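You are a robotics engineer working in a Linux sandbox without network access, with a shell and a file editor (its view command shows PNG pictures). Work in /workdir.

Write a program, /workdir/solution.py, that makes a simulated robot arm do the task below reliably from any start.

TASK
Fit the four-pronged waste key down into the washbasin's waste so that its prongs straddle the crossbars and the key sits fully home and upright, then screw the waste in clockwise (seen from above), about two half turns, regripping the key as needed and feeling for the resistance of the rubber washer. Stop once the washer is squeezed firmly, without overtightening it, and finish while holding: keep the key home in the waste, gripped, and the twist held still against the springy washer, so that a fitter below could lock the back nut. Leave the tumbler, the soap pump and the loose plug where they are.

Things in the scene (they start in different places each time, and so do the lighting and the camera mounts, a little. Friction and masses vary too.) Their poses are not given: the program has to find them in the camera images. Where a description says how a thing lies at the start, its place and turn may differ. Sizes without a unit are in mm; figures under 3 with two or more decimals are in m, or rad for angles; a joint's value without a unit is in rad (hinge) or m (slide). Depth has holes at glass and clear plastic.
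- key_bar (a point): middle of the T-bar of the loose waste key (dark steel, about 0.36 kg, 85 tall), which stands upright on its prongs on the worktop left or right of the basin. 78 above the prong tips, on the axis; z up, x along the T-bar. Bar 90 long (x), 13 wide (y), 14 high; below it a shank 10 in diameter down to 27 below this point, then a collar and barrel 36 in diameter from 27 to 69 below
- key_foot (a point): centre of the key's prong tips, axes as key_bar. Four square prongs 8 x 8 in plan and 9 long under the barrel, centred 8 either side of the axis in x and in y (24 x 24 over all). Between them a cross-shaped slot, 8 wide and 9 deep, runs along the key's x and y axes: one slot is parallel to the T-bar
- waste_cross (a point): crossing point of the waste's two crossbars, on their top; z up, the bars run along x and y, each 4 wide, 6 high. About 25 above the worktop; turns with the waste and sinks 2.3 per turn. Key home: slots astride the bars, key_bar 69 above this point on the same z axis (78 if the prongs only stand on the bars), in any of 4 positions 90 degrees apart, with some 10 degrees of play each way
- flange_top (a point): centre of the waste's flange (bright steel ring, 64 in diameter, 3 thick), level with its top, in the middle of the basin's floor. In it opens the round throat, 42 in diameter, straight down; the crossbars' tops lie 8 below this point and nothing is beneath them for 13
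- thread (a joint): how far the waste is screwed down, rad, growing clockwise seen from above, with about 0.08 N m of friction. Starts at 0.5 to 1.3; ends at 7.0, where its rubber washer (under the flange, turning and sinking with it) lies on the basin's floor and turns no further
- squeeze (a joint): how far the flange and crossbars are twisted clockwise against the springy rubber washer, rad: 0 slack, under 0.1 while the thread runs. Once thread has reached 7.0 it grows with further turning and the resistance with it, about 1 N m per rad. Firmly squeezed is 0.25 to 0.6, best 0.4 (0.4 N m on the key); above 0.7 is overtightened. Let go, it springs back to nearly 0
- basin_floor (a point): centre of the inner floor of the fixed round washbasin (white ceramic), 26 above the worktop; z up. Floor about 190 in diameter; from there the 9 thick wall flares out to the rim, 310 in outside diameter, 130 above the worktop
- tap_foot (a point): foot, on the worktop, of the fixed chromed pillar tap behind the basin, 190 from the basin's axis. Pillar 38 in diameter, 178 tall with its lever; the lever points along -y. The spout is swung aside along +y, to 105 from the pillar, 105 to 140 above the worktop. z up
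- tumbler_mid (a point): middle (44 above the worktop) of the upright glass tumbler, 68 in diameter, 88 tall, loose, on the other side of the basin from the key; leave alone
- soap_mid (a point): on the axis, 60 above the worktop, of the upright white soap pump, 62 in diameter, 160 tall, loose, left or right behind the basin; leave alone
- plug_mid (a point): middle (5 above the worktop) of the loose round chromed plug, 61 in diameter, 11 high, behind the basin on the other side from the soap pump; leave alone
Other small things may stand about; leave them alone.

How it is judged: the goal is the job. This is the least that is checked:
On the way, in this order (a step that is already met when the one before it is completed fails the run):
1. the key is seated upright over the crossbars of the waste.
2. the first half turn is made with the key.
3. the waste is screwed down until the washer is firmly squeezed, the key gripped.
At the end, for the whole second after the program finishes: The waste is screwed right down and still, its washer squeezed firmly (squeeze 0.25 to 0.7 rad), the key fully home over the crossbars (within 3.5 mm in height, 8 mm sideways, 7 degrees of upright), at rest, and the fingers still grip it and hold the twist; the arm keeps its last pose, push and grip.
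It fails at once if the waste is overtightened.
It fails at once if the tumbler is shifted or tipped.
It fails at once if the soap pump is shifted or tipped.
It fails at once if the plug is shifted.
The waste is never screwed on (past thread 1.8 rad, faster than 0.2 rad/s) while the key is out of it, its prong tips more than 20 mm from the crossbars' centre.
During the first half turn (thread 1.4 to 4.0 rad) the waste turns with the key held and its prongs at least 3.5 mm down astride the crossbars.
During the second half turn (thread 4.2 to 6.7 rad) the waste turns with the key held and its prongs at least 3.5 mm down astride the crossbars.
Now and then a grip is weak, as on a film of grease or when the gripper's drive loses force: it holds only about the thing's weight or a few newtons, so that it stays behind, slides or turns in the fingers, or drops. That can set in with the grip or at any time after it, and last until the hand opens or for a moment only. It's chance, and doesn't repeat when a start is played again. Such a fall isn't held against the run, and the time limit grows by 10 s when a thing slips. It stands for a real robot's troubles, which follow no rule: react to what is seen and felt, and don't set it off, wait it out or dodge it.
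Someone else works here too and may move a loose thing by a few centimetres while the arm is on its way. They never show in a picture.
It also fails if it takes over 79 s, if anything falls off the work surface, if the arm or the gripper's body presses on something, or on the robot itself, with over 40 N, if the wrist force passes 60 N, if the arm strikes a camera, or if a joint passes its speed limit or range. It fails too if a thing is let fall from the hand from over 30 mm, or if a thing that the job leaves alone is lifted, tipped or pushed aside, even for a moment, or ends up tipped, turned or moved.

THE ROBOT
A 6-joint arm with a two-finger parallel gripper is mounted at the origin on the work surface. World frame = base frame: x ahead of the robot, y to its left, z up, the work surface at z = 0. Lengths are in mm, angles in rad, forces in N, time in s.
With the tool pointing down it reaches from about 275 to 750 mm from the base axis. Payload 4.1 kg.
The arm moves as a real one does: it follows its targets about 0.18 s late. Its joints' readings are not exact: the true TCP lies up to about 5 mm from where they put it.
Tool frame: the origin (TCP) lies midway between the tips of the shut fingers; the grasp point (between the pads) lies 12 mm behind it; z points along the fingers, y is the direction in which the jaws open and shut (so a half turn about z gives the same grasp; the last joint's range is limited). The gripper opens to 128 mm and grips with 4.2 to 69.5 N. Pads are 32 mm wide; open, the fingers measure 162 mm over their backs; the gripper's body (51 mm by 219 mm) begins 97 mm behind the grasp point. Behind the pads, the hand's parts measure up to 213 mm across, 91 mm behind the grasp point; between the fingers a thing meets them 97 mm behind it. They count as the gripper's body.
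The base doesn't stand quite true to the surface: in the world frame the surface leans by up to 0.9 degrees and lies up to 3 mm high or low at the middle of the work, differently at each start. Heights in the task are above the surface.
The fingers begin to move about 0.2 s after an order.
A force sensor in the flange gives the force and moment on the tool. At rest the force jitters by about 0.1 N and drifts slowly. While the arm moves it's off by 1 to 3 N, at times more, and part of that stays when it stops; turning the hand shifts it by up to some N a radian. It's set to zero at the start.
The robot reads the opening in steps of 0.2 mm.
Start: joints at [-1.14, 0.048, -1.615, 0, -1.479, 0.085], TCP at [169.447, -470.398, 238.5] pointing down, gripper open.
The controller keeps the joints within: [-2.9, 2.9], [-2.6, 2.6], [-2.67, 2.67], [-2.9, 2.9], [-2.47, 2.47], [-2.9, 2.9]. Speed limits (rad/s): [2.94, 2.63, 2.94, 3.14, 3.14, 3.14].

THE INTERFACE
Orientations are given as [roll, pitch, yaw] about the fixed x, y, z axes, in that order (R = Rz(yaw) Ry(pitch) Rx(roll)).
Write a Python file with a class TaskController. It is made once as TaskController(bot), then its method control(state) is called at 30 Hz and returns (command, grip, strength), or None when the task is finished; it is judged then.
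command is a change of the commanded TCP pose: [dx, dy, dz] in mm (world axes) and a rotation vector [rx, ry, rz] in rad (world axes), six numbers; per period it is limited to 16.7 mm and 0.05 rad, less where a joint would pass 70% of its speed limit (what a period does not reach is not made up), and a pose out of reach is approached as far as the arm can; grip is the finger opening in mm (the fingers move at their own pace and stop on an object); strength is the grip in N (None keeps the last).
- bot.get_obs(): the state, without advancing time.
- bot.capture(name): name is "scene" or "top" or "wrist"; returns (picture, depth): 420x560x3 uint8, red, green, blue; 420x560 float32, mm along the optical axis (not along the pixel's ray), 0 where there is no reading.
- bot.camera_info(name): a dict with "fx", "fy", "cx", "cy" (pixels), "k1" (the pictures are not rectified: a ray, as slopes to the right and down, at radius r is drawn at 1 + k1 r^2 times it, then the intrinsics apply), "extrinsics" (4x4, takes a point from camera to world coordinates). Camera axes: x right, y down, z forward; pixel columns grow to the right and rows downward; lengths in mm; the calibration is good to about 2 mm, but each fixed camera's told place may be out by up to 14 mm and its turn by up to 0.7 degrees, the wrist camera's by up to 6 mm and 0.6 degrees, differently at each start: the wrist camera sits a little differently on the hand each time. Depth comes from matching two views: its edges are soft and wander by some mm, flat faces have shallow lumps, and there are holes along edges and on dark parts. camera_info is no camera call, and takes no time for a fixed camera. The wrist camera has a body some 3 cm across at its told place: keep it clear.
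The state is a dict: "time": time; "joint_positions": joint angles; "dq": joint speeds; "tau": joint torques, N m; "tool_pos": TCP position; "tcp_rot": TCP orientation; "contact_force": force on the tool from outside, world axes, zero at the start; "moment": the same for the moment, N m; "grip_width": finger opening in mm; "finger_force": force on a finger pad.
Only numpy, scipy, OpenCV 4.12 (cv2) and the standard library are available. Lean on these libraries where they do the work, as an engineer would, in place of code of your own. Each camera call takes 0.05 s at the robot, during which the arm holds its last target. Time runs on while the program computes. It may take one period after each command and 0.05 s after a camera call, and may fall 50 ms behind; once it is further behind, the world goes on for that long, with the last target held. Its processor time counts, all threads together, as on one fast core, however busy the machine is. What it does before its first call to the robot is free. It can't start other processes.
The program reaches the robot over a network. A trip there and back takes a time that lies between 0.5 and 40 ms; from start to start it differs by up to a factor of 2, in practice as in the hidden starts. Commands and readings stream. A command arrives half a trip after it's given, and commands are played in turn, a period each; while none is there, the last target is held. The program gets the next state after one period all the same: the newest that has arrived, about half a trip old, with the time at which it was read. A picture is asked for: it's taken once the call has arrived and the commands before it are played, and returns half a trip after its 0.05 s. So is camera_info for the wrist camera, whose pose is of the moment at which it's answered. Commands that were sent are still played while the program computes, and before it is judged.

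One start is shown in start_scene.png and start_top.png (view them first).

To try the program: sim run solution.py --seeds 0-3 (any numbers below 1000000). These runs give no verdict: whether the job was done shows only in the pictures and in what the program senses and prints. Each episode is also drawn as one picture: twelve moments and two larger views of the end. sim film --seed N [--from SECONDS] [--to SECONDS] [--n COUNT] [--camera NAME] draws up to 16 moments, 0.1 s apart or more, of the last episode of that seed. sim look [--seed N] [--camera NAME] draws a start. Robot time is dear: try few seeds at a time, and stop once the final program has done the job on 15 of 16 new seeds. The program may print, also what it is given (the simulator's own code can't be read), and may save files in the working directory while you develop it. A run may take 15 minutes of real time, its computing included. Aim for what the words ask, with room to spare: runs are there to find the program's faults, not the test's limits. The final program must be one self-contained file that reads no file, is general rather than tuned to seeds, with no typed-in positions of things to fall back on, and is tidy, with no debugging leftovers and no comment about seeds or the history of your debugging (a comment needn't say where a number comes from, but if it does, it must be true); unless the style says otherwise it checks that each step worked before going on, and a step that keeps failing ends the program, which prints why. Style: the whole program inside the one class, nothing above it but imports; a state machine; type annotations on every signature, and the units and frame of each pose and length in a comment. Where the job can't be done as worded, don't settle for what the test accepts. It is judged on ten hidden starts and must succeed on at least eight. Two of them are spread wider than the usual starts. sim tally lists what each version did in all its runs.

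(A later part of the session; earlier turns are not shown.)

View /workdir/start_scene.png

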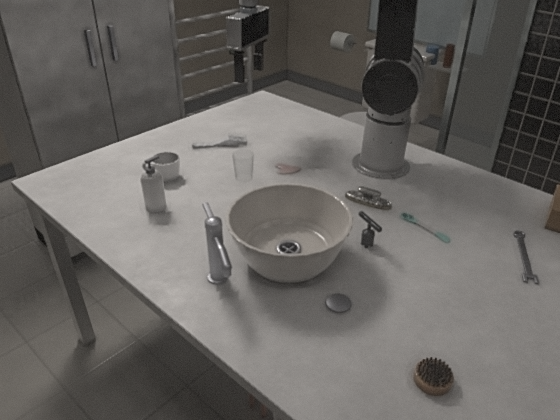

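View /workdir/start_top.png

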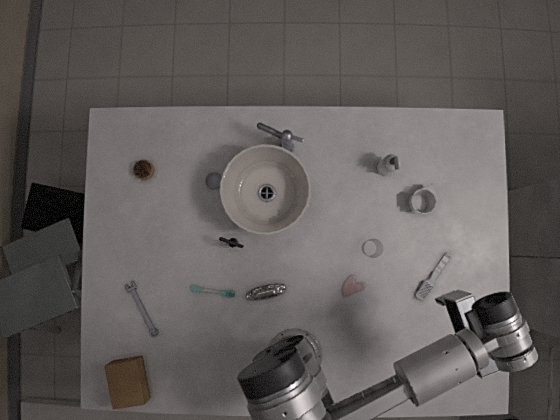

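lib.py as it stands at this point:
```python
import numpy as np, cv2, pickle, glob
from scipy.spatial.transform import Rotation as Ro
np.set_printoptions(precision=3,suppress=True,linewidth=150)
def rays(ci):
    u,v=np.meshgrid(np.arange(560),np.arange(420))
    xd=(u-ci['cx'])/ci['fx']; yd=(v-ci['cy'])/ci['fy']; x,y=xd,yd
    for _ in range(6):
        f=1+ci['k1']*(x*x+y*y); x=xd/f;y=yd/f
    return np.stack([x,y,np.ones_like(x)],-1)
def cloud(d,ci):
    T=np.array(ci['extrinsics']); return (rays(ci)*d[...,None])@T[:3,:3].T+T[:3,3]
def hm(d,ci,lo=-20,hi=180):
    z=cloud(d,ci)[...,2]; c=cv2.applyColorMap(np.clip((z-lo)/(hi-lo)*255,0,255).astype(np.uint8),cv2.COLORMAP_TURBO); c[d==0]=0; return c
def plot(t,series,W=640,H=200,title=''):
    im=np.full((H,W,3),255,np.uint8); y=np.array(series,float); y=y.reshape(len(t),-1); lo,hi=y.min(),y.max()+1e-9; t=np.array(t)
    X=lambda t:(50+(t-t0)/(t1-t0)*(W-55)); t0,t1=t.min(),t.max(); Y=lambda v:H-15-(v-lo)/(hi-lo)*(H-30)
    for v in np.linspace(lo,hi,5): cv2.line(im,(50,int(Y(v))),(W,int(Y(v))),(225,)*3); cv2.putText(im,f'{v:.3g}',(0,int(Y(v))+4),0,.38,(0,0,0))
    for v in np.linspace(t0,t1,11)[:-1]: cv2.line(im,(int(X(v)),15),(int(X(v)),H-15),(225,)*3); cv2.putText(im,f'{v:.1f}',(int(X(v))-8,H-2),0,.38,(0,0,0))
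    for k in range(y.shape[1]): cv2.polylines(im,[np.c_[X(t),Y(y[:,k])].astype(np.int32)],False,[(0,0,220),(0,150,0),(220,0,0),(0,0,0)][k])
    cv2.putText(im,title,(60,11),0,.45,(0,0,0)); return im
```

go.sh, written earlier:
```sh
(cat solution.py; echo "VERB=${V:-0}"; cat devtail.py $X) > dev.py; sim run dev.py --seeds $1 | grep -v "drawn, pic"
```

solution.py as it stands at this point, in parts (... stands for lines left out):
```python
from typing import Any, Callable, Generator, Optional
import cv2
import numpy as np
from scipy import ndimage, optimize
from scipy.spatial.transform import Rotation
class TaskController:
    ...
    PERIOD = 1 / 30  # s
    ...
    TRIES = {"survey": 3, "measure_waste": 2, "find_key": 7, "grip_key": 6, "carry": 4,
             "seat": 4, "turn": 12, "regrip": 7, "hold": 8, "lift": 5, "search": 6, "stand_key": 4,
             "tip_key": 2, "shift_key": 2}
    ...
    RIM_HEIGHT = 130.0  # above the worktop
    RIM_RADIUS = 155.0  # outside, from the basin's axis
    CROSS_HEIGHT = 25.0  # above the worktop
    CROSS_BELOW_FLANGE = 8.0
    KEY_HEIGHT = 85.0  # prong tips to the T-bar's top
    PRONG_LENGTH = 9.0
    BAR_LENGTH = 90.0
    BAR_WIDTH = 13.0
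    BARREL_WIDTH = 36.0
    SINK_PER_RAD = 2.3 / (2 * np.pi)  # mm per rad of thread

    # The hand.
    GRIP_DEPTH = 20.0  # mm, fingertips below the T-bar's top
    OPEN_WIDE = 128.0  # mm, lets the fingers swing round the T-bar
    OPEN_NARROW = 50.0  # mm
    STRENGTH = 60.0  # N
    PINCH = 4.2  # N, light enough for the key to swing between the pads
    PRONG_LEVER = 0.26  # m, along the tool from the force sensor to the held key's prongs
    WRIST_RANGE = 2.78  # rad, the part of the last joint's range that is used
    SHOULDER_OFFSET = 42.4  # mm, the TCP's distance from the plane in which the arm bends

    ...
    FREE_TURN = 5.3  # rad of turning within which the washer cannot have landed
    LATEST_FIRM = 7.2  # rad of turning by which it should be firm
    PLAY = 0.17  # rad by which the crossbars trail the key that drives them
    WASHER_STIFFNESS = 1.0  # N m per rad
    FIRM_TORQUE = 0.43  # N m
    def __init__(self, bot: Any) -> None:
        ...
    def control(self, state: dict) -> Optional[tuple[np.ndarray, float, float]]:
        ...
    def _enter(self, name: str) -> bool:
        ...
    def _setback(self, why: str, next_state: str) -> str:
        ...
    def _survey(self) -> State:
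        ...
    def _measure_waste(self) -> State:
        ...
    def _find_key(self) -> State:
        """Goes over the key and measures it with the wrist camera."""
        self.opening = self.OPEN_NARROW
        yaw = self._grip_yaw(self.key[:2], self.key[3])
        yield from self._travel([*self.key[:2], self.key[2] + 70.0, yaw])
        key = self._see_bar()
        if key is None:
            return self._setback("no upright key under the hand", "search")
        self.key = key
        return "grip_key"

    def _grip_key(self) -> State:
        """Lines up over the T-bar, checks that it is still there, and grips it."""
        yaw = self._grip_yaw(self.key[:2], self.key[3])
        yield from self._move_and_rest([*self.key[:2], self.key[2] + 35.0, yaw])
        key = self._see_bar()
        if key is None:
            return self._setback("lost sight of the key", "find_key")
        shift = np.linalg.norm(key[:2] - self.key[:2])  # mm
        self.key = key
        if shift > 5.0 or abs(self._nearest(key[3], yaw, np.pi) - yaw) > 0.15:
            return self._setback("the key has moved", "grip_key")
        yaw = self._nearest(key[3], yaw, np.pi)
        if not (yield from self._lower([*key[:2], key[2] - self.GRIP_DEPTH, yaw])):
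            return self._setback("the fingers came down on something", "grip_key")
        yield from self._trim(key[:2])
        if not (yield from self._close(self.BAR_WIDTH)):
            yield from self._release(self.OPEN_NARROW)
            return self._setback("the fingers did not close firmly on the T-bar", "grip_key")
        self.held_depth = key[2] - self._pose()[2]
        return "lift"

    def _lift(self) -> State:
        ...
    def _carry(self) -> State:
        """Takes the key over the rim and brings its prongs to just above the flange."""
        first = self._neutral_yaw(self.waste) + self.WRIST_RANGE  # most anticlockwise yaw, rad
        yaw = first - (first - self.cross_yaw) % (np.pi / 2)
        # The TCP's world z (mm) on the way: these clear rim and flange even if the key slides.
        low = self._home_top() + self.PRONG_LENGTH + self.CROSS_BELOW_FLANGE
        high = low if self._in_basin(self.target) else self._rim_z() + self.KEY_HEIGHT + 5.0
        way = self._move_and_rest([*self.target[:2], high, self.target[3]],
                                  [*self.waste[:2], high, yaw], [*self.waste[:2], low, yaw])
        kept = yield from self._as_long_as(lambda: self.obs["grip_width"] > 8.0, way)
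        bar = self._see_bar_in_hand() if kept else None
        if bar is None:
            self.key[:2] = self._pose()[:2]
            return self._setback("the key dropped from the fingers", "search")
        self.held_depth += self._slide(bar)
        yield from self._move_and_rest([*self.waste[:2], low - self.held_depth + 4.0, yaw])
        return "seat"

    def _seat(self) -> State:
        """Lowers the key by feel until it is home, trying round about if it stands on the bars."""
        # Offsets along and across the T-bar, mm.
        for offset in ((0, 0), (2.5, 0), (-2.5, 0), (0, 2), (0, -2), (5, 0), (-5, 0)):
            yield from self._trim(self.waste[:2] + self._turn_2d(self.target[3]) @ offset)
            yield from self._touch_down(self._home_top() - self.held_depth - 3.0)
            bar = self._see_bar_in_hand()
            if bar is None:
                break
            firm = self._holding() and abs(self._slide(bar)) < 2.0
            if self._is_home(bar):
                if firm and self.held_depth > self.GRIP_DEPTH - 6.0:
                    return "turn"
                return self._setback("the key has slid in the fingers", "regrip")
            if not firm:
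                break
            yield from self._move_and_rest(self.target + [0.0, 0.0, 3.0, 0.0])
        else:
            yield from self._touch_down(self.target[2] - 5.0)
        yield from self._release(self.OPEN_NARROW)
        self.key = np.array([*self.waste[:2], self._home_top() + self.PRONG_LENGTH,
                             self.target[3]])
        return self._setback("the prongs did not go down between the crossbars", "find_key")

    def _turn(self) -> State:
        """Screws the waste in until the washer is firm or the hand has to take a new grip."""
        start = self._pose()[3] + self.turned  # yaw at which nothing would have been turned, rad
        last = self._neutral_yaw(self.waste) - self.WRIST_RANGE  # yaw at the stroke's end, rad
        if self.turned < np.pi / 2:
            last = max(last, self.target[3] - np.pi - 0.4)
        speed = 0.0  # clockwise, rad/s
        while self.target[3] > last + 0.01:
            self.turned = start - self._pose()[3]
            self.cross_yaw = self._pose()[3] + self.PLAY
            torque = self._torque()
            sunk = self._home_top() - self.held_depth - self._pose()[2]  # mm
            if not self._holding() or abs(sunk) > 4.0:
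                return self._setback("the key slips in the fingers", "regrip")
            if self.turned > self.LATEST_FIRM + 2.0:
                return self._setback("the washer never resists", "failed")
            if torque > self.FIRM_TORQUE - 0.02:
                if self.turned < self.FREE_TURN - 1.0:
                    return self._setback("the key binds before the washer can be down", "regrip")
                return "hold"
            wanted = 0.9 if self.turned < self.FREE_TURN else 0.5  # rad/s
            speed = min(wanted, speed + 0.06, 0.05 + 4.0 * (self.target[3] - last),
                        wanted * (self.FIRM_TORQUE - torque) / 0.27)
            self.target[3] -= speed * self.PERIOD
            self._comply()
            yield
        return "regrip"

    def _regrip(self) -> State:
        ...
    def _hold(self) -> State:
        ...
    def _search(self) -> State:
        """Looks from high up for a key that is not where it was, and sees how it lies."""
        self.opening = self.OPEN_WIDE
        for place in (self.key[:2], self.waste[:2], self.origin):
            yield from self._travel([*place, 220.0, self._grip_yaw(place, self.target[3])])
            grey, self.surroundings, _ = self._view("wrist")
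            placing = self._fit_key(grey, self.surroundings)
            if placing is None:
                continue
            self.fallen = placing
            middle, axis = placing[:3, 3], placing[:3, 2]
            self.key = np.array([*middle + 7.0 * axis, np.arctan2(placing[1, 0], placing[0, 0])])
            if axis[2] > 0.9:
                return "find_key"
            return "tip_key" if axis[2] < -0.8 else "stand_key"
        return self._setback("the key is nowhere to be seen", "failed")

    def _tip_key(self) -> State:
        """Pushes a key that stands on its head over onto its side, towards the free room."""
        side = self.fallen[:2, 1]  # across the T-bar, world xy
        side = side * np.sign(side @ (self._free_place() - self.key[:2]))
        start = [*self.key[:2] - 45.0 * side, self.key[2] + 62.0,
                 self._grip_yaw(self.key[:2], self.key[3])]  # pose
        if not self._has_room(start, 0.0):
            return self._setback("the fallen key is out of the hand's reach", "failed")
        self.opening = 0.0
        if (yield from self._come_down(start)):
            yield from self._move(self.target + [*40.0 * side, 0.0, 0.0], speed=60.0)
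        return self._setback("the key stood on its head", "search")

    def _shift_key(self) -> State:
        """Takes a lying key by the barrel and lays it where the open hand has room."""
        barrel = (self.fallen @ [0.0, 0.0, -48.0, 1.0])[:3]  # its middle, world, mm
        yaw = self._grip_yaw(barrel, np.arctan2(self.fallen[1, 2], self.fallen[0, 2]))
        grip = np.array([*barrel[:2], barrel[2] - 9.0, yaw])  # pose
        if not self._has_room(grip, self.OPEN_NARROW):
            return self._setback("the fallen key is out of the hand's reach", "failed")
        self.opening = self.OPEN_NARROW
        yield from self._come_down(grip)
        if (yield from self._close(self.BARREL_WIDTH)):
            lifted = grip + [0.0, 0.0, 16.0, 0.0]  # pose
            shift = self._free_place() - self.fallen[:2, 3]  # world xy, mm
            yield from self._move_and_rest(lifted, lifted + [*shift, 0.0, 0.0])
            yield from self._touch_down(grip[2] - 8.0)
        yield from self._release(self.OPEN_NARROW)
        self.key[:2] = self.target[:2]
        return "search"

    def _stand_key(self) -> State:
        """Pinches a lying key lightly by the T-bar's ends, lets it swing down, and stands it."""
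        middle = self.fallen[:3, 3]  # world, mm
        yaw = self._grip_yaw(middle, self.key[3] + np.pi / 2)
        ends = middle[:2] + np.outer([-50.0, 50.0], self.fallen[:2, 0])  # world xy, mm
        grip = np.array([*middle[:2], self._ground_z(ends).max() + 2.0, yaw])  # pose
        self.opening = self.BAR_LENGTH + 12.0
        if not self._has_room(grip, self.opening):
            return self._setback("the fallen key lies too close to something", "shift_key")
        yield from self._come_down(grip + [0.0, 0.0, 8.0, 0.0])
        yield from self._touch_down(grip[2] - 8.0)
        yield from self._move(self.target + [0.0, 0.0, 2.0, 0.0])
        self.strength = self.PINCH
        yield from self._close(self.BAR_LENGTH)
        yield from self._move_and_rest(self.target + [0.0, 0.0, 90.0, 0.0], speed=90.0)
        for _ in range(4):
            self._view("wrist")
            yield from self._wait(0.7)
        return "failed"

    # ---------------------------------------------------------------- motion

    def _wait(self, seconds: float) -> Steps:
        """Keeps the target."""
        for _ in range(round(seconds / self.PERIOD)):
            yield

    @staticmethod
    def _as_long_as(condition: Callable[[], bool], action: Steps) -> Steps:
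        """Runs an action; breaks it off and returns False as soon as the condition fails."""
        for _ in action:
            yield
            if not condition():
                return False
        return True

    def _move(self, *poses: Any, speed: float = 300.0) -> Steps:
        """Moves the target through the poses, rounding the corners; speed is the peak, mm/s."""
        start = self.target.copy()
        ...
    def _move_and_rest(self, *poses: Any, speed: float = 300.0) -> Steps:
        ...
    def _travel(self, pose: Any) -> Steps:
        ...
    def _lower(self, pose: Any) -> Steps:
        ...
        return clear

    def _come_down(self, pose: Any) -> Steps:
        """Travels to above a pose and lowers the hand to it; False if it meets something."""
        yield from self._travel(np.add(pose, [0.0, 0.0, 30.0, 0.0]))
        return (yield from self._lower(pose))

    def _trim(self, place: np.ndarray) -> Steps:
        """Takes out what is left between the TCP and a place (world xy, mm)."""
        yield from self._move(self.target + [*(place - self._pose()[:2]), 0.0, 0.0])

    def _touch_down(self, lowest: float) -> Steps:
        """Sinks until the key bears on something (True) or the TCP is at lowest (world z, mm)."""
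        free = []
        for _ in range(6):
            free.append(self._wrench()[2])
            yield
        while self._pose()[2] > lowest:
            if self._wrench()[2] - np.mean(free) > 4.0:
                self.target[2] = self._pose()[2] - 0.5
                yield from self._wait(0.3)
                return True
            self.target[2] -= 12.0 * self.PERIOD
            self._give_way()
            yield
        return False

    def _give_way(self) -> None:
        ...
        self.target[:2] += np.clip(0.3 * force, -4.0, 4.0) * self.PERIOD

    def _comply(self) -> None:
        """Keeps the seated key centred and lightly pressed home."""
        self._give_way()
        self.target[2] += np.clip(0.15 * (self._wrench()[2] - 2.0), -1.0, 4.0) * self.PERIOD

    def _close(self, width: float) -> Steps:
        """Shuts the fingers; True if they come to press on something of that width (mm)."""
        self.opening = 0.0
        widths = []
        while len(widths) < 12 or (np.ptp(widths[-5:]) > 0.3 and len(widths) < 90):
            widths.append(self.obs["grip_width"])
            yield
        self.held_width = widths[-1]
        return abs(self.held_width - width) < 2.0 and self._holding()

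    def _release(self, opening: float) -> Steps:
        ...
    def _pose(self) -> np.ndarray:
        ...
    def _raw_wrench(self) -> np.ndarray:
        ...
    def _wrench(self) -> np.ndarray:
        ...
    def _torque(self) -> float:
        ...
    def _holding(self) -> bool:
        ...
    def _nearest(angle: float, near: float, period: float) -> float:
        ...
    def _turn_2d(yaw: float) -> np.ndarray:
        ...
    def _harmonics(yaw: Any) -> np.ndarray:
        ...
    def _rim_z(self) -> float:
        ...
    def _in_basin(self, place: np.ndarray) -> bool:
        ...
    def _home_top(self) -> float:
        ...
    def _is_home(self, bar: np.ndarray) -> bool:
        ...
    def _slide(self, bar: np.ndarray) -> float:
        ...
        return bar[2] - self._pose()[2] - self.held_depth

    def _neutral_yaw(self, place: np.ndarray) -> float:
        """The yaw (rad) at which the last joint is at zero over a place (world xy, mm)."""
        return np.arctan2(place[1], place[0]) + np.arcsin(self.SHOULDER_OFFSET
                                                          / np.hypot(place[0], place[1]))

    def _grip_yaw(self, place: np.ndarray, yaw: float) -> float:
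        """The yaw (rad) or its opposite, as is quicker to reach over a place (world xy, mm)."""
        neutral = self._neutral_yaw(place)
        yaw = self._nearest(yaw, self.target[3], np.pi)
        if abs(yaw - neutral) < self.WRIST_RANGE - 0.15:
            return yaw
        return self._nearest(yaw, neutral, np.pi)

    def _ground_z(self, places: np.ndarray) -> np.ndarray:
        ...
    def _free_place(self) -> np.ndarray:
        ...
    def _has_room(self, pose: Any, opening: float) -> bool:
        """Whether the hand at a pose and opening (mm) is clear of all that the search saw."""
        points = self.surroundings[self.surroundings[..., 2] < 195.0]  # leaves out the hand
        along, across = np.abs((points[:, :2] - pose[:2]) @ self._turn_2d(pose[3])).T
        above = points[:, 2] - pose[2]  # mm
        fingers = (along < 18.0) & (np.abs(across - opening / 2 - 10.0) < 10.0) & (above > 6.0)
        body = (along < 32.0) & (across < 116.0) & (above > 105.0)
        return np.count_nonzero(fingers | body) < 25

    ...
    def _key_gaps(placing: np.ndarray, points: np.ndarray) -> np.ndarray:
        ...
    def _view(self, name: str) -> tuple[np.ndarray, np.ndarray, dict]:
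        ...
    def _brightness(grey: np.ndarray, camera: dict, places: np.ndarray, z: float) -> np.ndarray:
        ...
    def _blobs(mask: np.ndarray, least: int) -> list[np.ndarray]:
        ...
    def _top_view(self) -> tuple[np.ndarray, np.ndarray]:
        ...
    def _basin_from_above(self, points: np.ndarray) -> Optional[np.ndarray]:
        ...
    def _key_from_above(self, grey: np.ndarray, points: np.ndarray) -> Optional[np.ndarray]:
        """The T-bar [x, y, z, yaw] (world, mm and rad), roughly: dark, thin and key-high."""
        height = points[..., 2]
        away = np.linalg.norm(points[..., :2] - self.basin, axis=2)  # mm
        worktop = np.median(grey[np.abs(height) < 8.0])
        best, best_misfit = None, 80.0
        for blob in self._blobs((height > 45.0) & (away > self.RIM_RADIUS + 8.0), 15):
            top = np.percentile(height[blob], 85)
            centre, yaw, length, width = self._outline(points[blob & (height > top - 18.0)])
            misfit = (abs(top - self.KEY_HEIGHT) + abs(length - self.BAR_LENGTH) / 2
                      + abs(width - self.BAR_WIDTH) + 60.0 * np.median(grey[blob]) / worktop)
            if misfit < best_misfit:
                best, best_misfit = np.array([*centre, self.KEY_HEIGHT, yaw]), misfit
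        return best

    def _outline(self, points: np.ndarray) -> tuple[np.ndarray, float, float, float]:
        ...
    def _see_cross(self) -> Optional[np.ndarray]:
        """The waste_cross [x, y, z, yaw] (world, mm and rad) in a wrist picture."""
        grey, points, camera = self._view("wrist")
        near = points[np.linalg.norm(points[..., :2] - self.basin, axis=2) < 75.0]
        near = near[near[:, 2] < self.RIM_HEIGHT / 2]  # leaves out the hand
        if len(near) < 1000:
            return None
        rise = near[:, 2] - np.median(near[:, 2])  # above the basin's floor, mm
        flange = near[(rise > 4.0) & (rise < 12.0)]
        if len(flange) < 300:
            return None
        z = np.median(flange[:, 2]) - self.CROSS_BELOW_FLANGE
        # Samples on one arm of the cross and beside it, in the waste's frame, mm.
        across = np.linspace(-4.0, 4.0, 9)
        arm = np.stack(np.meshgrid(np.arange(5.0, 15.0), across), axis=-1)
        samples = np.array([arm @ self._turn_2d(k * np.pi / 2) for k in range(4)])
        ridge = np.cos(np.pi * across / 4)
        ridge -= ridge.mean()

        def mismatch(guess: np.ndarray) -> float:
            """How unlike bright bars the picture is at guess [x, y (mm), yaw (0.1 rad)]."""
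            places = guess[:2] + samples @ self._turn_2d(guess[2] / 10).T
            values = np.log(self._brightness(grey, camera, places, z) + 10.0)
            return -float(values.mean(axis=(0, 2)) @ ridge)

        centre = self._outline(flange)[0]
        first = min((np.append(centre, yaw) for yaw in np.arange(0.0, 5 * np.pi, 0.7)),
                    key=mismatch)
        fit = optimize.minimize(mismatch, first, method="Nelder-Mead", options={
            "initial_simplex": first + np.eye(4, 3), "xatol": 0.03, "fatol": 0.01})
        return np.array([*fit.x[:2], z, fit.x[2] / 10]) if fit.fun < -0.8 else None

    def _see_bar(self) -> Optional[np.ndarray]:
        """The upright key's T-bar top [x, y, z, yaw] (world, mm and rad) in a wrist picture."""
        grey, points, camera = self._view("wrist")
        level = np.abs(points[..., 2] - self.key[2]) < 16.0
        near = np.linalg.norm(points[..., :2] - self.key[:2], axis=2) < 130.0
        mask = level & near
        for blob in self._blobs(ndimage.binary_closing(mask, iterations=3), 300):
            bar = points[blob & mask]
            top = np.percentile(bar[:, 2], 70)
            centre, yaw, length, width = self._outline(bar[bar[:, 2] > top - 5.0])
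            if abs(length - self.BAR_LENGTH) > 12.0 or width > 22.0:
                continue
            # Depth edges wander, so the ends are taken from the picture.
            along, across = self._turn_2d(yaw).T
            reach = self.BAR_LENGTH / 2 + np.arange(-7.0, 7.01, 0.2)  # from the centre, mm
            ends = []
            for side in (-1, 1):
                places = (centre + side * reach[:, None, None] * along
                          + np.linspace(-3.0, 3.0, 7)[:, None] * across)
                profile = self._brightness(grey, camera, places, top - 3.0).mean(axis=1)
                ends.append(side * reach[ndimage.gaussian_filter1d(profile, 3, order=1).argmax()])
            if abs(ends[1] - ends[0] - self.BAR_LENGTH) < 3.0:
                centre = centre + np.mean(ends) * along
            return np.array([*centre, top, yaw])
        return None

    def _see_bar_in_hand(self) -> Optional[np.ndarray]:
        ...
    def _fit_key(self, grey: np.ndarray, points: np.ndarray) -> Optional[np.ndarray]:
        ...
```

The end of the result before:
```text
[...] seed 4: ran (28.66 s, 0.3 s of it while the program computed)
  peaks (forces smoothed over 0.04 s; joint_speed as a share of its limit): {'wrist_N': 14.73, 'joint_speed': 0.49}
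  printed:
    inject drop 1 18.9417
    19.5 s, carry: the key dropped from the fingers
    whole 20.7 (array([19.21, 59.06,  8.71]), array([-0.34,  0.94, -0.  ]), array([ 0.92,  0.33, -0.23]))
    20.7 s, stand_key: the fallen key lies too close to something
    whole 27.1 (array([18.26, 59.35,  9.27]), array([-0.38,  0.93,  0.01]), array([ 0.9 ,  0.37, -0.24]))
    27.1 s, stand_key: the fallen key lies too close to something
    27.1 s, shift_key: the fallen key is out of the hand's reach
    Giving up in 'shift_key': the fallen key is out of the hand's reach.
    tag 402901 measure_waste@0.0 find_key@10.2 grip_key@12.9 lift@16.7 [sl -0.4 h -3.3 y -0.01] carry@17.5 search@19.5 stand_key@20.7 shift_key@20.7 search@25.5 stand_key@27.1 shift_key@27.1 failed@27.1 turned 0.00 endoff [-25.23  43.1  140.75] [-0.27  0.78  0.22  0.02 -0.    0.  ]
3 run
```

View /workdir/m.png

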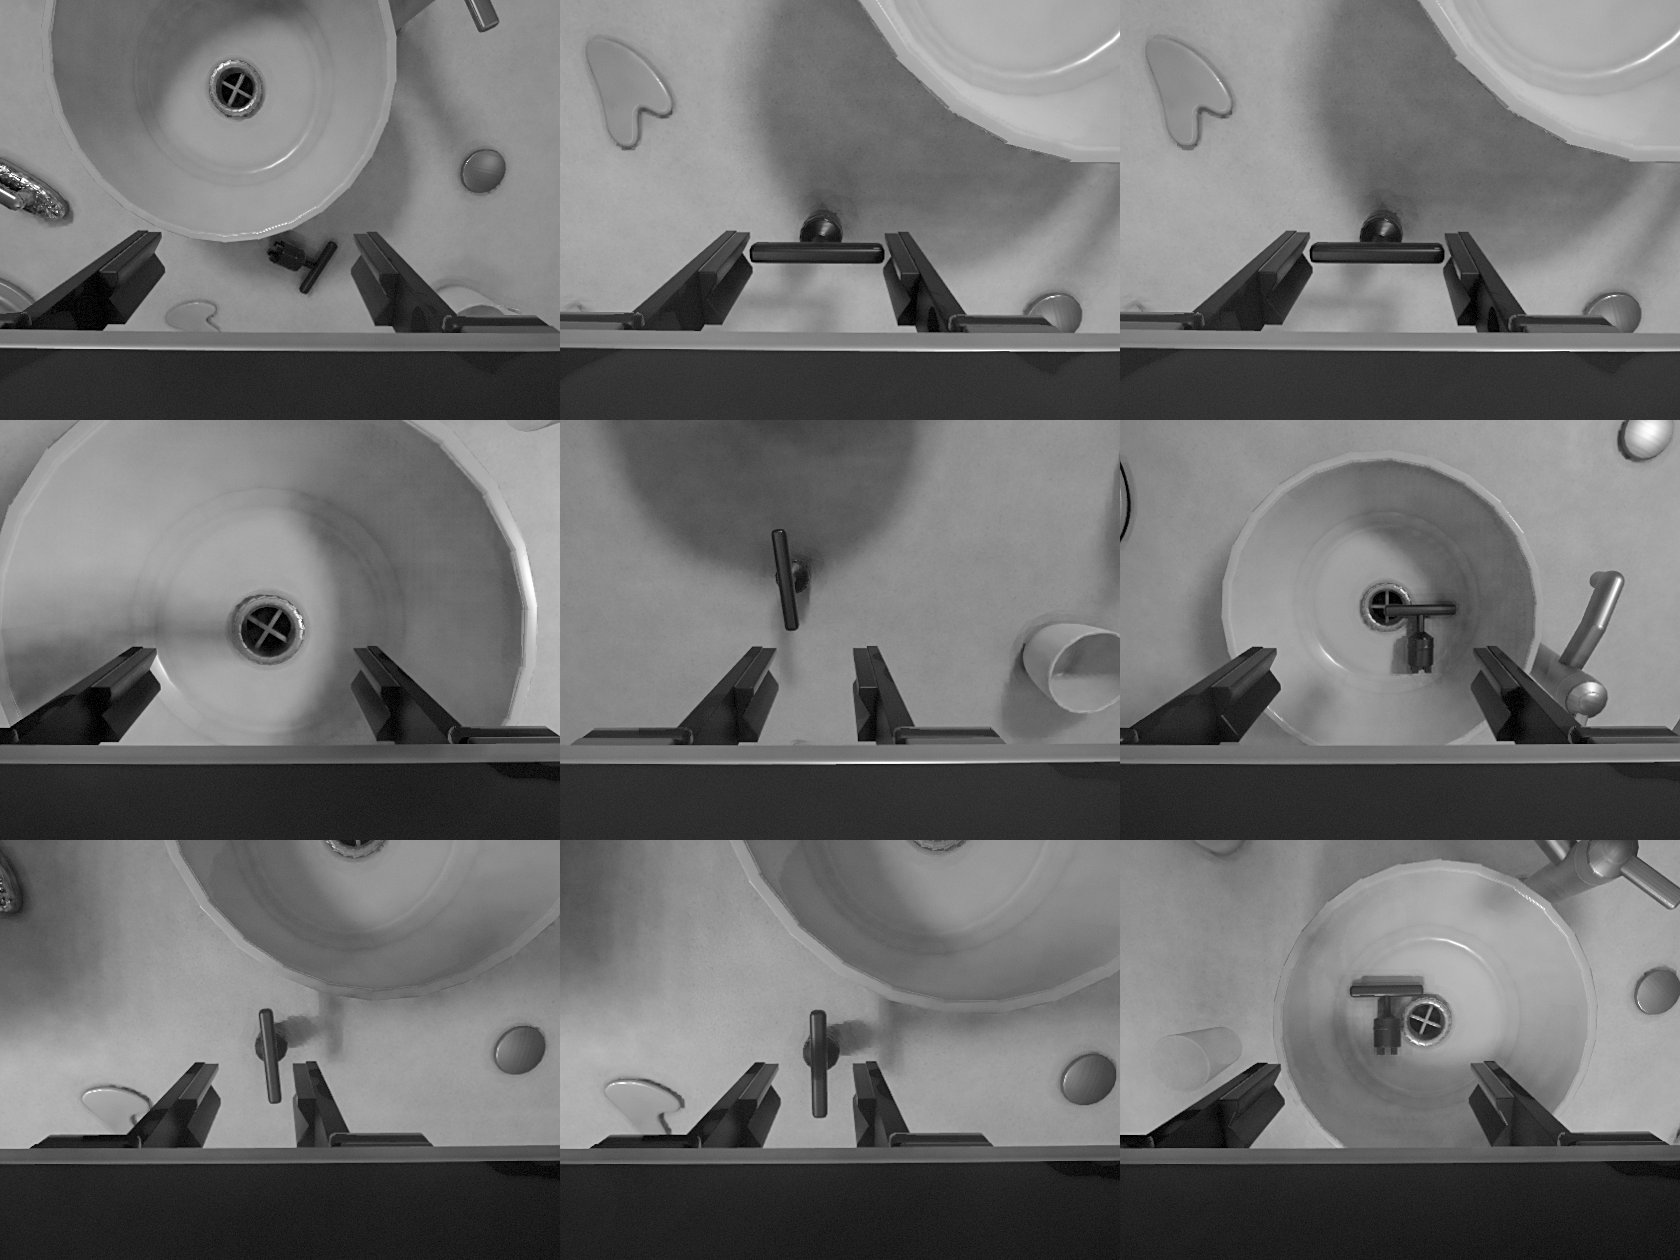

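```bash
cd /workdir; python3 -c "
from lib import *
from solution import *
o=pickle.load(open('d/r_402901.pkl','rb'))
for l in o['L'][::4]:
    if 23<l[0]['time']<25.6: print(round(l[0]['time'],2),l[4]-[*o['waste'],0],l[1][2]-o['waste'][2],l[2],l[0]['grip_width'],l[0]['finger_force'])
o=pickle.load(open('d/r_401203.pkl','rb'))
for l in o['L'][::5]:
    if 26<l[0]['time']<30: print(round(l[0]['time'],2),l[4][2],l[1][2],l[2][:3],l[0]['grip_width'],l[0]['finger_force'])
for t in (401203,394561,402901):
    o=pickle.load(open(f'd/r_{t}.pkl','rb')); v=o['V'][-1]
    c=TaskController(None); c.waste=o['waste']; r=c._fit_key(v[3].astype(np.float32),v[4]); print(r)
    if t==401203: continue
    b=(r@[0,0,-48,1])[:3]; pose=[*b[:2],b[2]-9,np.arctan2(r[1,2],r[0,2])]
    P=v[4][v[4][...,2]<195]; al,ac=abs((P[:,:2]-pose[:2])@c._turn_2d(pose[3])).T; ab=P[:,2]-pose[2]
    for m in ((al<18)&(abs(ac-35)<10)&(ab>6),(al<32)&(ac<116)&(ab>105)): print(pose,m.sum(),m.any() and (al[m].mean(),ac[m].min(),ab[m].max(),P[m].mean(0)-c.waste))
"
```

```text
23.02 [-22.678  42.689 129.03    0.356] 85.93356158464931 [-0.469  1.493  1.275  0.008 -0.001 -0.   ] 49.959 0.0
23.15 [-24.099  42.662 101.944   0.349] 60.23115914999829 [ 0.147 -0.058  0.245 -0.003  0.02   0.004] 49.959 0.0
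23.28 [-25.503  42.454  73.585   0.347] 44.02333969476388 [ 0.616  0.884  0.173 -0.002  0.008 -0.003] 49.959 0.0
23.42 [-26.74   42.278  51.266   0.347] 40.72388342729147 [-0.246  0.858 -0.951 -0.006  0.018  0.002] 49.959 0.0
23.55 [-26.691  42.434  41.203   0.347] 40.72388342729147 [-0.041  0.428 -1.118  0.002  0.004 -0.   ] 49.959 0.0
23.68 [-24.76   42.928  41.204   0.347] 40.72388342729147 [-0.426 -0.129  0.518 -0.013  0.015  0.003] 49.959 0.0
23.82 [-23.968  43.193  41.983   0.348] 40.59074750780416 [-0.418 -0.347 -0.1   -0.013  0.015 -0.008] 49.959 0.0
23.95 [-23.789  43.254  42.011   0.348] 37.51219233894569 [-0.715 -0.191  0.12  -0.006  0.025 -0.001] 49.959 0.0
24.08 [-23.409  43.297  40.777   0.348] 31.159249744441567 [-0.154 -0.185  0.949 -0.009  0.024 -0.004] 49.959 0.0
24.22 [-23.912  43.22   35.468   0.348] 23.29654902805288 [-0.117  0.17   0.301 -0.006  0.003  0.005] 49.959 0.0
24.35 [-24.8    43.102  27.343   0.348] 16.10807845733389 [ 0.269 -0.201 -0.705  0.016  0.012 -0.011] 49.959 0.0
24.48 [-25.284  43.041  19.279   0.348] 11.590548317261607 [ 0.622  0.033 -1.012  0.005  0.005 -0.   ] 49.959 0.0
24.62 [-25.359  43.03   13.406   0.348] 10.723883427291483 [-0.256  0.289 -0.434  0.011 -0.004  0.004] 49.959 0.0
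24.75 [-25.348  42.964  11.473   0.347] 13.785310566439392 [-3.554  1.194 15.843 -0.354  0.804 -0.123] 49.959 7.873768715744518
24.88 [-25.255  42.976  12.219   0.347] 13.785310566439392 [-2.316  0.015  2.143 -0.027  0.472 -0.071] 49.959 1.1165437342720708
25.02 [-24.948  43.017  12.866   0.347] 13.785310566439392 [ 1.151 -0.431 -1.734  0.096 -0.149  0.095] 33.306000000000004 60.20632193456095
25.15 [-25.113  43.01   13.002   0.347] 13.785310566439392 [-0.443  0.21  -2.63  -0.004 -0.001 -0.002] 33.306000000000004 59.89868405275047
25.28 [-25.162  43.023  13.15    0.348] 13.785310566439392 [-0.167  0.497 -3.905 -0.026  0.067  0.004] 33.306000000000004 59.8969882261008
25.42 [-24.972  43.026  13.466   0.348] 13.785310566439392 [-0.911  0.117 -0.283 -0.019  0.065 -0.002] 34.952999999999996 0.0
25.55 [-24.323  43.143  14.132   0.348] 15.804075558841546 [-0.164 -0.309 -0.096  0.008 -0.001 -0.   ] 48.678 0.0
26.02 38.89326148440722 34.21672548168187 [0.    0.232 0.311] 101.93100000000001 0.0
26.19 36.332679940679384 25.956980169572486 [-0.27  -0.271  0.548] 101.93100000000001 0.0
26.36 28.162950999552404 16.186214021820515 [-0.106  0.422  0.113] 101.93100000000001 0.0
26.52 17.87669254110891 9.088518046832036 [-0.074 -0.232  0.17 ] 101.93100000000001 0.0
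26.69 10.103177848990857 7.428416570027668 [-0.012 -0.044  0.224] 101.93100000000001 0.0
26.86 7.483809144855294 7.428416570027668 [-0.805 -0.271  0.717] 101.93100000000001 0.0
27.02 7.510223697427622 7.428416570027668 [-0.367 -0.276  0.483] 101.93100000000001 0.0
27.19 7.485786621477768 7.428416570027668 [-0.197 -0.154  0.377] 101.93100000000001 0.0
27.36 7.5035971834222135 6.228416570027667 [-0.245  0.184  0.311] 101.93100000000001 0.0
27.52 7.176398885434346 4.228416570027665 [-0.387 -0.686  0.628] 101.93100000000001 0.0
27.69 5.126377815238217 2.2284165700276657 [-0.175  0.18   0.58 ] 101.93100000000001 0.0
27.86 2.5578437460681283 0.2284165700276659 [-0.159  0.225  0.269] 101.93100000000001 0.0
28.02 0.6492807196119242 -1.7715834299723343 [0.128 0.327 0.454] 101.93100000000001 0.0
28.19 -1.2435139809751101 -3.771583429972334 [0.241 0.207 0.458] 101.93100000000001 0.0
28.36 -3.2863172860079763 -5.771583429972336 [-0.227  0.139  0.625] 101.93100000000001 0.0
28.52 -4.031829179617122 -4.539582767412151 [-6.944  4.403 25.687] 101.93100000000001 12.510129893344129
28.69 -4.030370462579225 -4.539582767412151 [-5.796  3.972 23.967] 101.93100000000001 11.785282284326968
28.86 -4.014013065702423 -2.9539871734637075 [-4.894  3.337 21.941] 101.93100000000001 10.751776162505848
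29.02 -3.895790973149248 -2.539582767412151 [-0.036 -0.02   0.202] 101.93100000000001 7.105382893776019e-07
29.19 -3.2659753995232745 -2.539582767412151 [ 0.006 -0.546  0.559] 101.93100000000001 0.0
29.36 -2.8318326133770775 -2.539582767412151 [-0.287  0.189 -1.082] 90.036 4.2001354694366455
29.52 -2.7925121354829985 -2.1401750089502243 [-0.494  0.082 -0.968] 90.036 4.199932739138603
29.69 -2.5497649707376304 2.2721343386585264 [ 0.448 -0.002 -1.381] 90.036 4.199828580021858
29.86 0.533341925282007 11.108615311965401 [-0.855  0.164 -2.478] 90.036 4.199938774108887
[[  -0.968    0.251   -0.03   445.11 ]
 [  -0.252   -0.961    0.115 -272.057]
 [   0.       0.119    0.993   88.078]
 [   0.       0.       0.       1.   ]]
[[ -0.937   0.061  -0.344 486.555]
 [ -0.333   0.139   0.933  19.263]
 [  0.104   0.988  -0.11   38.233]
 [  0.      0.      0.      1.   ]]
[np.float64(503.05219042575715), np.float64(-25.501576905501913), np.float64(34.52672871595319), np.float64(1.9238865617138552)] 4 (np.float64(5.205335228022619), np.float64(40.71483170395329), np.float64(152.58954325670305), array([ 97.79 , -24.281, 160.44 ]))
[np.float64(503.05219042575715), np.float64(-25.501576905501913), np.float64(34.52672871595319), np.float64(1.9238865617138552)] 36 (np.float64(13.409830960357397), np.float64(39.53664250835371), np.float64(160.42133036607805), array([130.104,  -5.829, 145.397]))
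[[ -0.376   0.221   0.9   614.659]
 [  0.927   0.083   0.366  56.233]
 [  0.006   0.972  -0.236  31.8  ]
 [  0.      0.      0.      1.   ]]
[np.float64(571.4573016945192), np.float64(38.64575910104316), np.float64(34.1269968634296), np.float64(0.38661890162146817)] 0 False
[np.float64(571.4573016945192), np.float64(38.64575910104316), np.float64(34.1269968634296), np.float64(0.38661890162146817)] 35 (np.float64(11.52536903278107), np.float64(72.40882477100901), np.float64(160.84924520200008), array([-47.625,  72.734, 160.112]))
```

```bash
cd /workdir; python3 - <<'E'
s=open('solution.py').read()
def rep(a,b):
    global s
    assert a in s,a
    s=s.replace(a,b)
a=s.index('    def _shift_key('); b=s.index('    # ---------------------------------------------------------------- motion')
s=s[:a]+'''    def _shift_key(self) -> State:
        """Takes a lying key across the barrel, or else end to end, and lays it in the open."""
        axis_yaw = np.arctan2(self.fallen[1, 2], self.fallen[0, 2])  # world, rad
        # Each grip: distance below key_bar (mm), turn from the key's axis (rad), width (mm).
        for below, turn, width in ((48.0, 0.0, self.BARREL_WIDTH),
                                   (35.5, np.pi / 2, self.KEY_HEIGHT)):
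            middle = (self.fallen @ [0.0, 0.0, -below, 1.0])[:3]  # world, mm
            grip = np.array([*middle[:2], middle[2] - 7.0,
                             self._grip_yaw(middle, axis_yaw + turn)])  # pose
            if self._has_room(grip, width + 14.0):
                break
        else:
            return self._setback("the hand has no room to get at the fallen key", "failed")
        self.opening = width + 14.0
        yield from self._come_down(grip)
        if (yield from self._close(width, tolerance=5.0)):
            over = grip + [*(self._free_place() - self.fallen[:2, 3]), 35.0, 0.0]  # pose
            yield from self._move_and_rest(grip + [0.0, 0.0, 35.0, 0.0], over,
                                           over - [0.0, 0.0, 19.0, 0.0])
            yield from self._touch_down(grip[2] - 8.0)
        yield from self._release(width + 14.0)
        self.key[:2] = self.target[:2]
        return "search"

    def _stand_key(self) -> State:
        """Pinches a lying key lightly by the T-bar's ends, lets it swing down, and stands it."""
        middle = self.fallen[:3, 3]  # world, mm
        yaw = self._grip_yaw(middle, self.key[3] + np.pi / 2)
        opening = self.BAR_LENGTH + 12.0  # mm
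        if not self._has_room([*middle[:2], middle[2] - 4.0, yaw], opening):
            return self._setback("the fallen key lies too close to something", "shift_key")
        self.opening = opening
        yield from self._come_down([*middle[:2], middle[2] - 10.0, yaw])
        self.strength = self.PINCH
        if (yield from self._close(self.BAR_LENGTH, tolerance=4.0)):
            place = middle[:2]  # world xy, mm
            if self._in_basin(place):  # on the flat between flange and wall
                place = self.waste[:2] + self._turn_2d(yaw) @ [62.0, 0.0]
            z = self._ground_z(place) + self.KEY_HEIGHT  # TCP's world z, mm
            yield from self._move_and_rest([*middle[:2], z + 15.0, yaw], [*place, z + 15.0, yaw],
                                           [*place, z, yaw], speed=110.0)
            hanging = self._fit_key(*self._view("wrist")[:2])
            yield from self._touch_down(z - 25.0)
            if hanging is not None and hanging[2, 2] > 0.7:  # brings the T-bar over the prongs
                lean = 70.0 * hanging[:2, 2]  # world xy, mm
                yield from self._move_and_rest(self.target - [*lean, 0.0, 0.0], speed=40.0)
        self.strength = self.STRENGTH
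        yield from self._release(opening + 10.0)
        self.key[:2] = self.target[:2]
        return "search"

'''+s[b:]
rep('''            grey, self.surroundings, _ = self._view("wrist")
            placing = self._fit_key(grey, self.surroundings)
            if placing is None:
                continue
            self.fallen = placing
''','''            grey, points, _ = self._view("wrist")
            placing = self._fit_key(grey, points)
            if placing is None:
                continue
            hand = ndimage.binary_dilation(points[..., 2] > self.target[2] - 15.0, iterations=6)
            self.fallen, self.surroundings = placing, points[~hand]
''')
rep('''        points = self.surroundings[self.surroundings[..., 2] < 195.0]  # leaves out the hand
''','''        points = self.surroundings
''')
rep('''"the fallen key is out of the hand's reach"''','"the hand has no room to get at the fallen key"')
rep('''        """Travels to above a pose and lowers the hand to it; False if it meets something."""
        yield from self._travel(np.add(pose, [0.0, 0.0, 30.0, 0.0]))
        return (yield from self._lower(pose))
''','''        """Travels to above a pose and feels its way down; False if the hand has to stop short."""
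        yield from self._travel(np.add(pose, [0.0, 0.0, 35.0, 0.0]))
        if not (yield from self._lower(np.add(pose, [0.0, 0.0, 11.0, 0.0]))):
            return False
        touched = yield from self._touch_down(pose[2] + 1.5, speed=8.0)
        if touched:
            yield from self._move(self.target + [0.0, 0.0, 2.0, 0.0])
        return not touched
''')
rep('''    def _touch_down(self, lowest: float) -> Steps:
        """Sinks until the key bears on something (True) or the TCP is at lowest (world z, mm)."""''','''    def _touch_down(self, lowest: float, speed: float = 12.0) -> Steps:
        """Sinks (mm/s) until something bears (True) or the TCP is at lowest (world z, mm)."""''')
rep("-= 12.0 * self.PERIOD","-= speed * self.PERIOD")
rep("def _close(self, width: float)","def _close(self, width: float, tolerance: float = 2.0)")
rep("width) < 2.0 and","width) < tolerance and")
rep("OPEN_NARROW = 50.0","OPEN_NARROW = 40.0")
rep("self._rim_z() + self.KEY_HEIGHT + 5.0","self._rim_z() + self.KEY_HEIGHT + 20.0")
rep('''        first = self._neutral_yaw(self.waste) + self.WRIST_RANGE  # most anticlockwise yaw, rad
''','''        first = self._neutral_yaw(self.waste) + self.WRIST_RANGE - 0.1  # highest yaw, rad
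''')
rep('''        # Offsets along and across the T-bar, mm.
        for offset in ((0, 0), (2.5, 0), (-2.5, 0), (0, 2), (0, -2), (5, 0), (-5, 0)):
            yield from self._trim(self.waste[:2] + self._turn_2d(self.target[3]) @ offset)
''','''        yaw = self.target[3]
        # Offsets along and across the T-bar (mm) and in yaw (rad).
        for *offset, turn in ((0, 0, 0), (3, 0, 0), (-3, 0, 0), (0, 0, -0.2), (0, 0, 0.2),
                              (0, 2.5, 0), (0, -2.5, 0), (0, 0, 0)):
            yield from self._trim(self.waste[:2] + self._turn_2d(yaw) @ offset, yaw + turn)
''')
rep("self._trim(key[:2])","self._trim(key[:2], yaw)")
rep('''    def _trim(self, place: np.ndarray) -> Steps:
        """Takes out what is left between the TCP and a place (world xy, mm)."""
        yield from self._move(self.target + [*(place - self._pose()[:2]), 0.0, 0.0])''','''    def _trim(self, place: np.ndarray, yaw: float) -> Steps:
        """Takes out what is left between the TCP and a place (world xy, mm) and yaw (rad)."""
        yield from self._move([*self.target[:2] + place - self._pose()[:2], self.target[2], yaw])''')
rep('''        return "lift"
''','''        seated = self._is_home(key) and np.linalg.norm(key[:2] - self.waste[:2]) < 5.0
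        return "turn" if seated else "lift"
''')
rep('''        yaw = self._grip_yaw(self.key[:2], self.key[3])
        yield from self._travel([*self.key[:2], self.key[2] + 70.0, yaw])''','''        outward = self.key[:2] - self.waste[:2]  # from the basin's axis, mm
        # Beside the rim the camera has to be on the far side, or the rim hides the T-bar's end.
        beside = 0.0 < np.linalg.norm(outward) - self.RIM_RADIUS < 70.0
        yaw = self._grip_yaw(self.key[:2], self.key[3],
                             np.arctan2(outward[1], outward[0]) if beside else None)
        yield from self._travel([*self.key[:2], self.key[2] + 70.0, yaw])''')
rep('''    def _grip_yaw(self, place: np.ndarray, yaw: float) -> float:
        """The yaw (rad) or its opposite, as is quicker to reach over a place (world xy, mm)."""
        neutral = self._neutral_yaw(place)
        yaw = self._nearest(yaw, self.target[3], np.pi)''','''    def _grip_yaw(self, place: np.ndarray, yaw: float, near: Optional[float] = None) -> float:
        """The yaw (rad) or its opposite, within the wrist's range over a place (world xy, mm).

        If both are, it is the one closer to near (rad), or else to the hand's present yaw.
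        """
        neutral = self._neutral_yaw(place)
        yaw = self._nearest(yaw, self.target[3] if near is None else near, np.pi)''')
rep("        mask = level & near\n","        mask = ndimage.binary_opening(level & near, np.ones((3, 3)))  # drops blurred edges\n")
open('solution.py','w').write(s)
E
cat > t2.py <<'E'
from lib import *
src=open('solution.py').read().replace("            if misfit < best_misfit:","            self.mis.append((round(float(misfit)),int(blob.sum())))\n            if misfit < best_misfit:").replace("            if abs(ends[1]","            print('  len %.1f w %.1f img %.1f off %.1f'%(length,width,ends[1]-ends[0],np.mean(ends)),end='')\n            if abs(ends[1]").replace("        return np.array([*fit.x[:2], z,","        print(' x%.1f'%fit.fun,end='')\n        return np.array([*fit.x[:2], z,")
exec(src)
for f in sorted(glob.glob('d/r_*')):
    o=pickle.load(open(f,'rb')); V=o['V']; c=TaskController(None); c.mis=[]
    def use(v): c._view=lambda n:(v[3].astype(np.float32),v[4].copy(),v[5])
    use(V[0]); g,p=c._top_view(); c.basin=c._basin_from_above(p); c.key=c._key_from_above(g,p); print(f[4:10],sorted(c.mis)[:2],end='')
    for v in V[1:4]: use(v); c._see_cross()
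    for v in V[4:6]: use(v); c.key=c._see_bar()
    print()
E
python3 t2.py; X=inj_drop.py sh go.sh 2-6
```

```text
371014 [(33, 81), (108, 122)] x-6.4 x-4.8 x-6.0  len 85.7 w 11.7 img 89.8 off -0.7  len 85.9 w 11.5 img 90.0 off -0.6
384634 [(27, 98), (109, 144)] x-5.2 x-6.2 x-5.6  len 86.3 w 11.3 img 90.0 off 0.0  len 86.6 w 11.4 img 90.6 off -0.9
391422 [(33, 109), (104, 28)] x-5.9 x-5.1 x-6.7  len 86.1 w 11.1 img 90.2 off 0.7  len 86.5 w 11.7 img 90.0 off 0.2
394561 [(49, 39), (51, 60)] x-6.8 x-5.7 x-4.9  len 84.7 w 12.1 img 88.8 off -0.2  len 84.4 w 11.4 img 89.4 off -0.7
401203 [(24, 95), (107, 169)] x-5.7 x-5.1 x-5.2  len 84.5 w 11.3 img 89.4 off 0.9  len 85.6 w 11.2 img 90.0 off 0.8
401328 [(27, 104), (105, 154)] x-5.5 x-5.2 x-5.2  len 85.9 w 12.0 img 89.8 off -0.9  len 86.7 w 11.3 img 90.0 off -0.4
402901 [(39, 93), (110, 150)] x-3.1 x-3.6 x-3.5  len 84.9 w 11.1 img 90.0 off -0.6  len 86.3 w 11.3 img 90.0 off -0.4
421793 [(38, 94), (98, 52)] x-1.7 x-2.4 x-2.2  len 85.6 w 11.0 img 91.6 off -0.8  len 87.0 w 11.6 img 90.4 off -0.4
430676 [(28, 90), (102, 41)] x-5.1 x-5.9 x-5.4  len 86.5 w 11.3 img 89.8 off -0.9  len 85.6 w 11.6 img 89.8 off -0.5
440770 [(34, 102), (149, 313)] x-5.1 x-5.6 x-5.3  len 85.1 w 11.1 img 89.6 off -0.2  len 86.6 w 11.3 img 90.2 off -0.7
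443990 [(31, 120), (100, 161)] x-5.0 x-6.0 x-5.1  len 84.4 w 11.2 img 89.8 off 0.9  len 86.9 w 11.7 img 90.6 off 0.5
seed 2: stopped at 40.41 s: the arm or the gripper's body pressed on something with over 40 N (arm upper on basin_c31) (40.41 s, 0.47 s of it while the program computed)
  peaks (forces smoothed over 0.04 s; joint_speed as a share of its limit): {'wrist_N': 38.28, 'joint_speed': 0.57}; upsets: ['key was moved 19 mm at 12.9 s']
  printed:
    21.0 s, lift: the key slides in the fingers
    inject drop 3 27.3333
    27.9 s, carry: the key dropped from the fingers
    whole 29.1 (array([ 187.89, -321.94,  -12.23]), array([0.48, 0.88, 0.08]), array([ 0.76, -0.46,  0.46]))
    whole 38.3 (array([  18.78, -458.31,   -9.98]), array([-0.04,  0.98, -0.18]), array([0.92, 0.11, 0.38]))
seed 3: ran (75.62 s, 1.19 s of it while the program computed)
  peaks (forces smoothed over 0.04 s; joint_speed as a share of its limit): {'wrist_N': 20.06, 'joint_speed': 0.57}; upsets: ['key was moved 25 mm at 0.9 s']
  printed:
    inject drop 1 19.2667
    19.8 s, carry: the key dropped from the fingers
    whole 21.0 (array([66.22, 54.84, 22.28]), array([-0.62,  0.79, -0.01]), array([ 0.79,  0.62, -0.  ]))
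    21.0 s, stand_key: the fallen key lies too close to something
    whole 32.8 (array([-1.06, -0.85, 15.01]), array([-0.63,  0.78, -0.01]), array([ 0.78,  0.62, -0.07]))
    whole 41.0 (array([51.75, 41.28, 92.29]), array([-0.64,  0.77, -0.01]), array([-0.01,  0.  ,  1.  ]))
    whole 45.4 (array([52.75, 42.77, 80.71]), array([-0.63,  0.78, -0.01]), array([0.01, 0.02, 1.  ]))
    seat dz 0.42 [0.84 0.01] cam [ 0.88 -0.04] waste [446.4    8.37  23.97] w 12.81
    Done: key home, holding 0.42 N m against the washer.
    tag 394561 measure_waste@0.0 find_key@9.9 grip_key@12.8 lift@16.7 [sl -0.3 h -7.8 y -0.00] carry@17.5 search@19.8 stand_key@21.0 shift_key@21.0 search@31.2 stand_key@32.8 search@44.0 find_key@45.4 grip_key@48.5 lift@52.3 [sl -0.4 h 22.5 y -0.00] carry@53.0 [sl -0.1 h 36.6 y 0.00] seat@55.5 [sl -0.1 h 0.4 y -0.00] turn@58.1 regrip@62.8 [sl -0.4 h 0.4 y 0.03] turn@68.6 hold@73.4 [sl -0.2 h 0.7 y 0.00] done@74.2 turned 6.33 endoff [-0.22  0.3   0.83] [-0.89  0.78  6.26  0.21  0.14  0.42]
seed 4: stopped at 79.00 s: out of time (79.0 s, 0.84 s of it while the program computed)
  peaks (forces smoothed over 0.04 s; joint_speed as a share of its limit): {'wrist_N': 15.12, 'joint_speed': 0.49}
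  printed:
    inject drop 1 23.675
    24.2 s, carry: the key dropped from the fingers
    whole 25.4 (array([ 57.35, -32.65,  20.26]), array([-0.26,  0.97, -0.02]), array([ 0.97,  0.26, -0.02]))
    25.4 s, stand_key: the fallen key lies too close to something
    whole 36.1 (array([-0.28, -1.82, 15.14]), array([-0.25,  0.97,  0.  ]), array([ 0.96,  0.25, -0.09]))
    whole 44.2 (array([61.9 , 15.17, 89.15]), array([-0.26,  0.97,  0.  ]), array([-0.06, -0.02,  1.  ]))
    whole 48.5 (array([69.56, 16.67, 79.18]), array([-0.25,  0.97,  0.  ]), array([0.05, 0.01, 1.  ]))
    seat dz 0.26 [ 0.9  -0.05] cam [ 1.62 -0.32] waste [596.39  -3.12  22.53] w 12.626999999999999
seed 5: ran (52.56 s, 0.49 s of it while the program computed)
  peaks (forces smoothed over 0.04 s; joint_speed as a share of its limit): {'wrist_N': 16.05, 'joint_speed': 0.51}
  printed:
    inject drop 0 18.2083
    18.7 s, carry: the key dropped from the fingers
    whole 20.0 (array([-85.1 , 409.71,  71.42]), array([-0.1 ,  0.99,  0.03]), array([ 0.  , -0.03,  1.  ]))
    seat dz 0.76 [ 0.83 -0.04] cam [ 4.98 -1.97] waste [586.53 -44.54  19.5 ] w 12.81
    Done: key home, holding 0.42 N m against the washer.
    tag 401328 measure_waste@0.0 find_key@10.1 grip_key@13.1 lift@16.8 [sl 0.1 h 0.9 y -0.00] carry@17.6 search@18.7 find_key@20.0 grip_key@21.8 lift@25.6 [sl 0.1 h 1.0 y -0.00] carry@26.4 [sl 0.2 h 38.1 y -0.00] seat@31.2 [sl 0.1 h 0.8 y -0.00] turn@33.9 regrip@38.4 [sl -0.2 h 0.7 y 0.05] turn@44.4 hold@50.4 [sl 0.5 h 1.2 y 0.00] done@51.2 turned 6.91 endoff [0.36 0.08 0.74] [ 0.37 -3.09  5.78 -0.58 -0.1   0.42]
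seed 6: ran (44.63 s, 0.41 s of it while the program computed)
  peaks (forces smoothed over 0.04 s; joint_speed as a share of its limit): {'wrist_N': 4.81, 'joint_speed': 0.57}
  printed:
    inject drop 2 19.5083
    20.0 s, carry: the key dropped from the fingers
    whole 21.4 (array([32.52,  1.86, 66.89]), array([-0.69,  0.66,  0.29]), array([0.41, 0.02, 0.91]))
    25.4 s, grip_key: lost sight of the key
    26.6 s, find_key: no upright key under the hand
    whole 27.9 (array([29.42,  3.49, 68.33]), array([-0.69,  0.66,  0.3 ]), array([0.41, 0.02, 0.91]))
    33.0 s, grip_key: lost sight of the key
    34.2 s, find_key: no upright key under the hand
    whole 35.5 (array([30.84,  2.31, 67.75]), array([-0.68,  0.67,  0.29]), array([0.41, 0.01, 0.91]))
    40.6 s, grip_key: lost sight of the key
    41.8 s, find_key: no upright key under the hand
    whole 43.1 (array([31.83,  1.46, 67.31]), array([-0.66,  0.69,  0.29]), array([0.4 , 0.  , 0.92]))
    Giving up in 'search': no upright key under the hand.
    tag 440770 measure_waste@0.0 find_key@10.3 grip_key@13.0 lift@16.7 [sl -0.2 h -2.8 y -0.01] carry@17.4 search@20.0 find_key@21.4 grip_key@23.1 find_key@25.4 search@26.6 find_key@27.9 grip_key@30.7 find_key@33.0 search@34.2 find_key@35.5 grip_key@38.3 find_key@40.6 search@41.8 find_key@43.1 turned 0.00 endoff [ 99.94 -81.88 132.52] [ 0.63 -0.09  0.05  0.   -0.02  0.03]
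5 run
```

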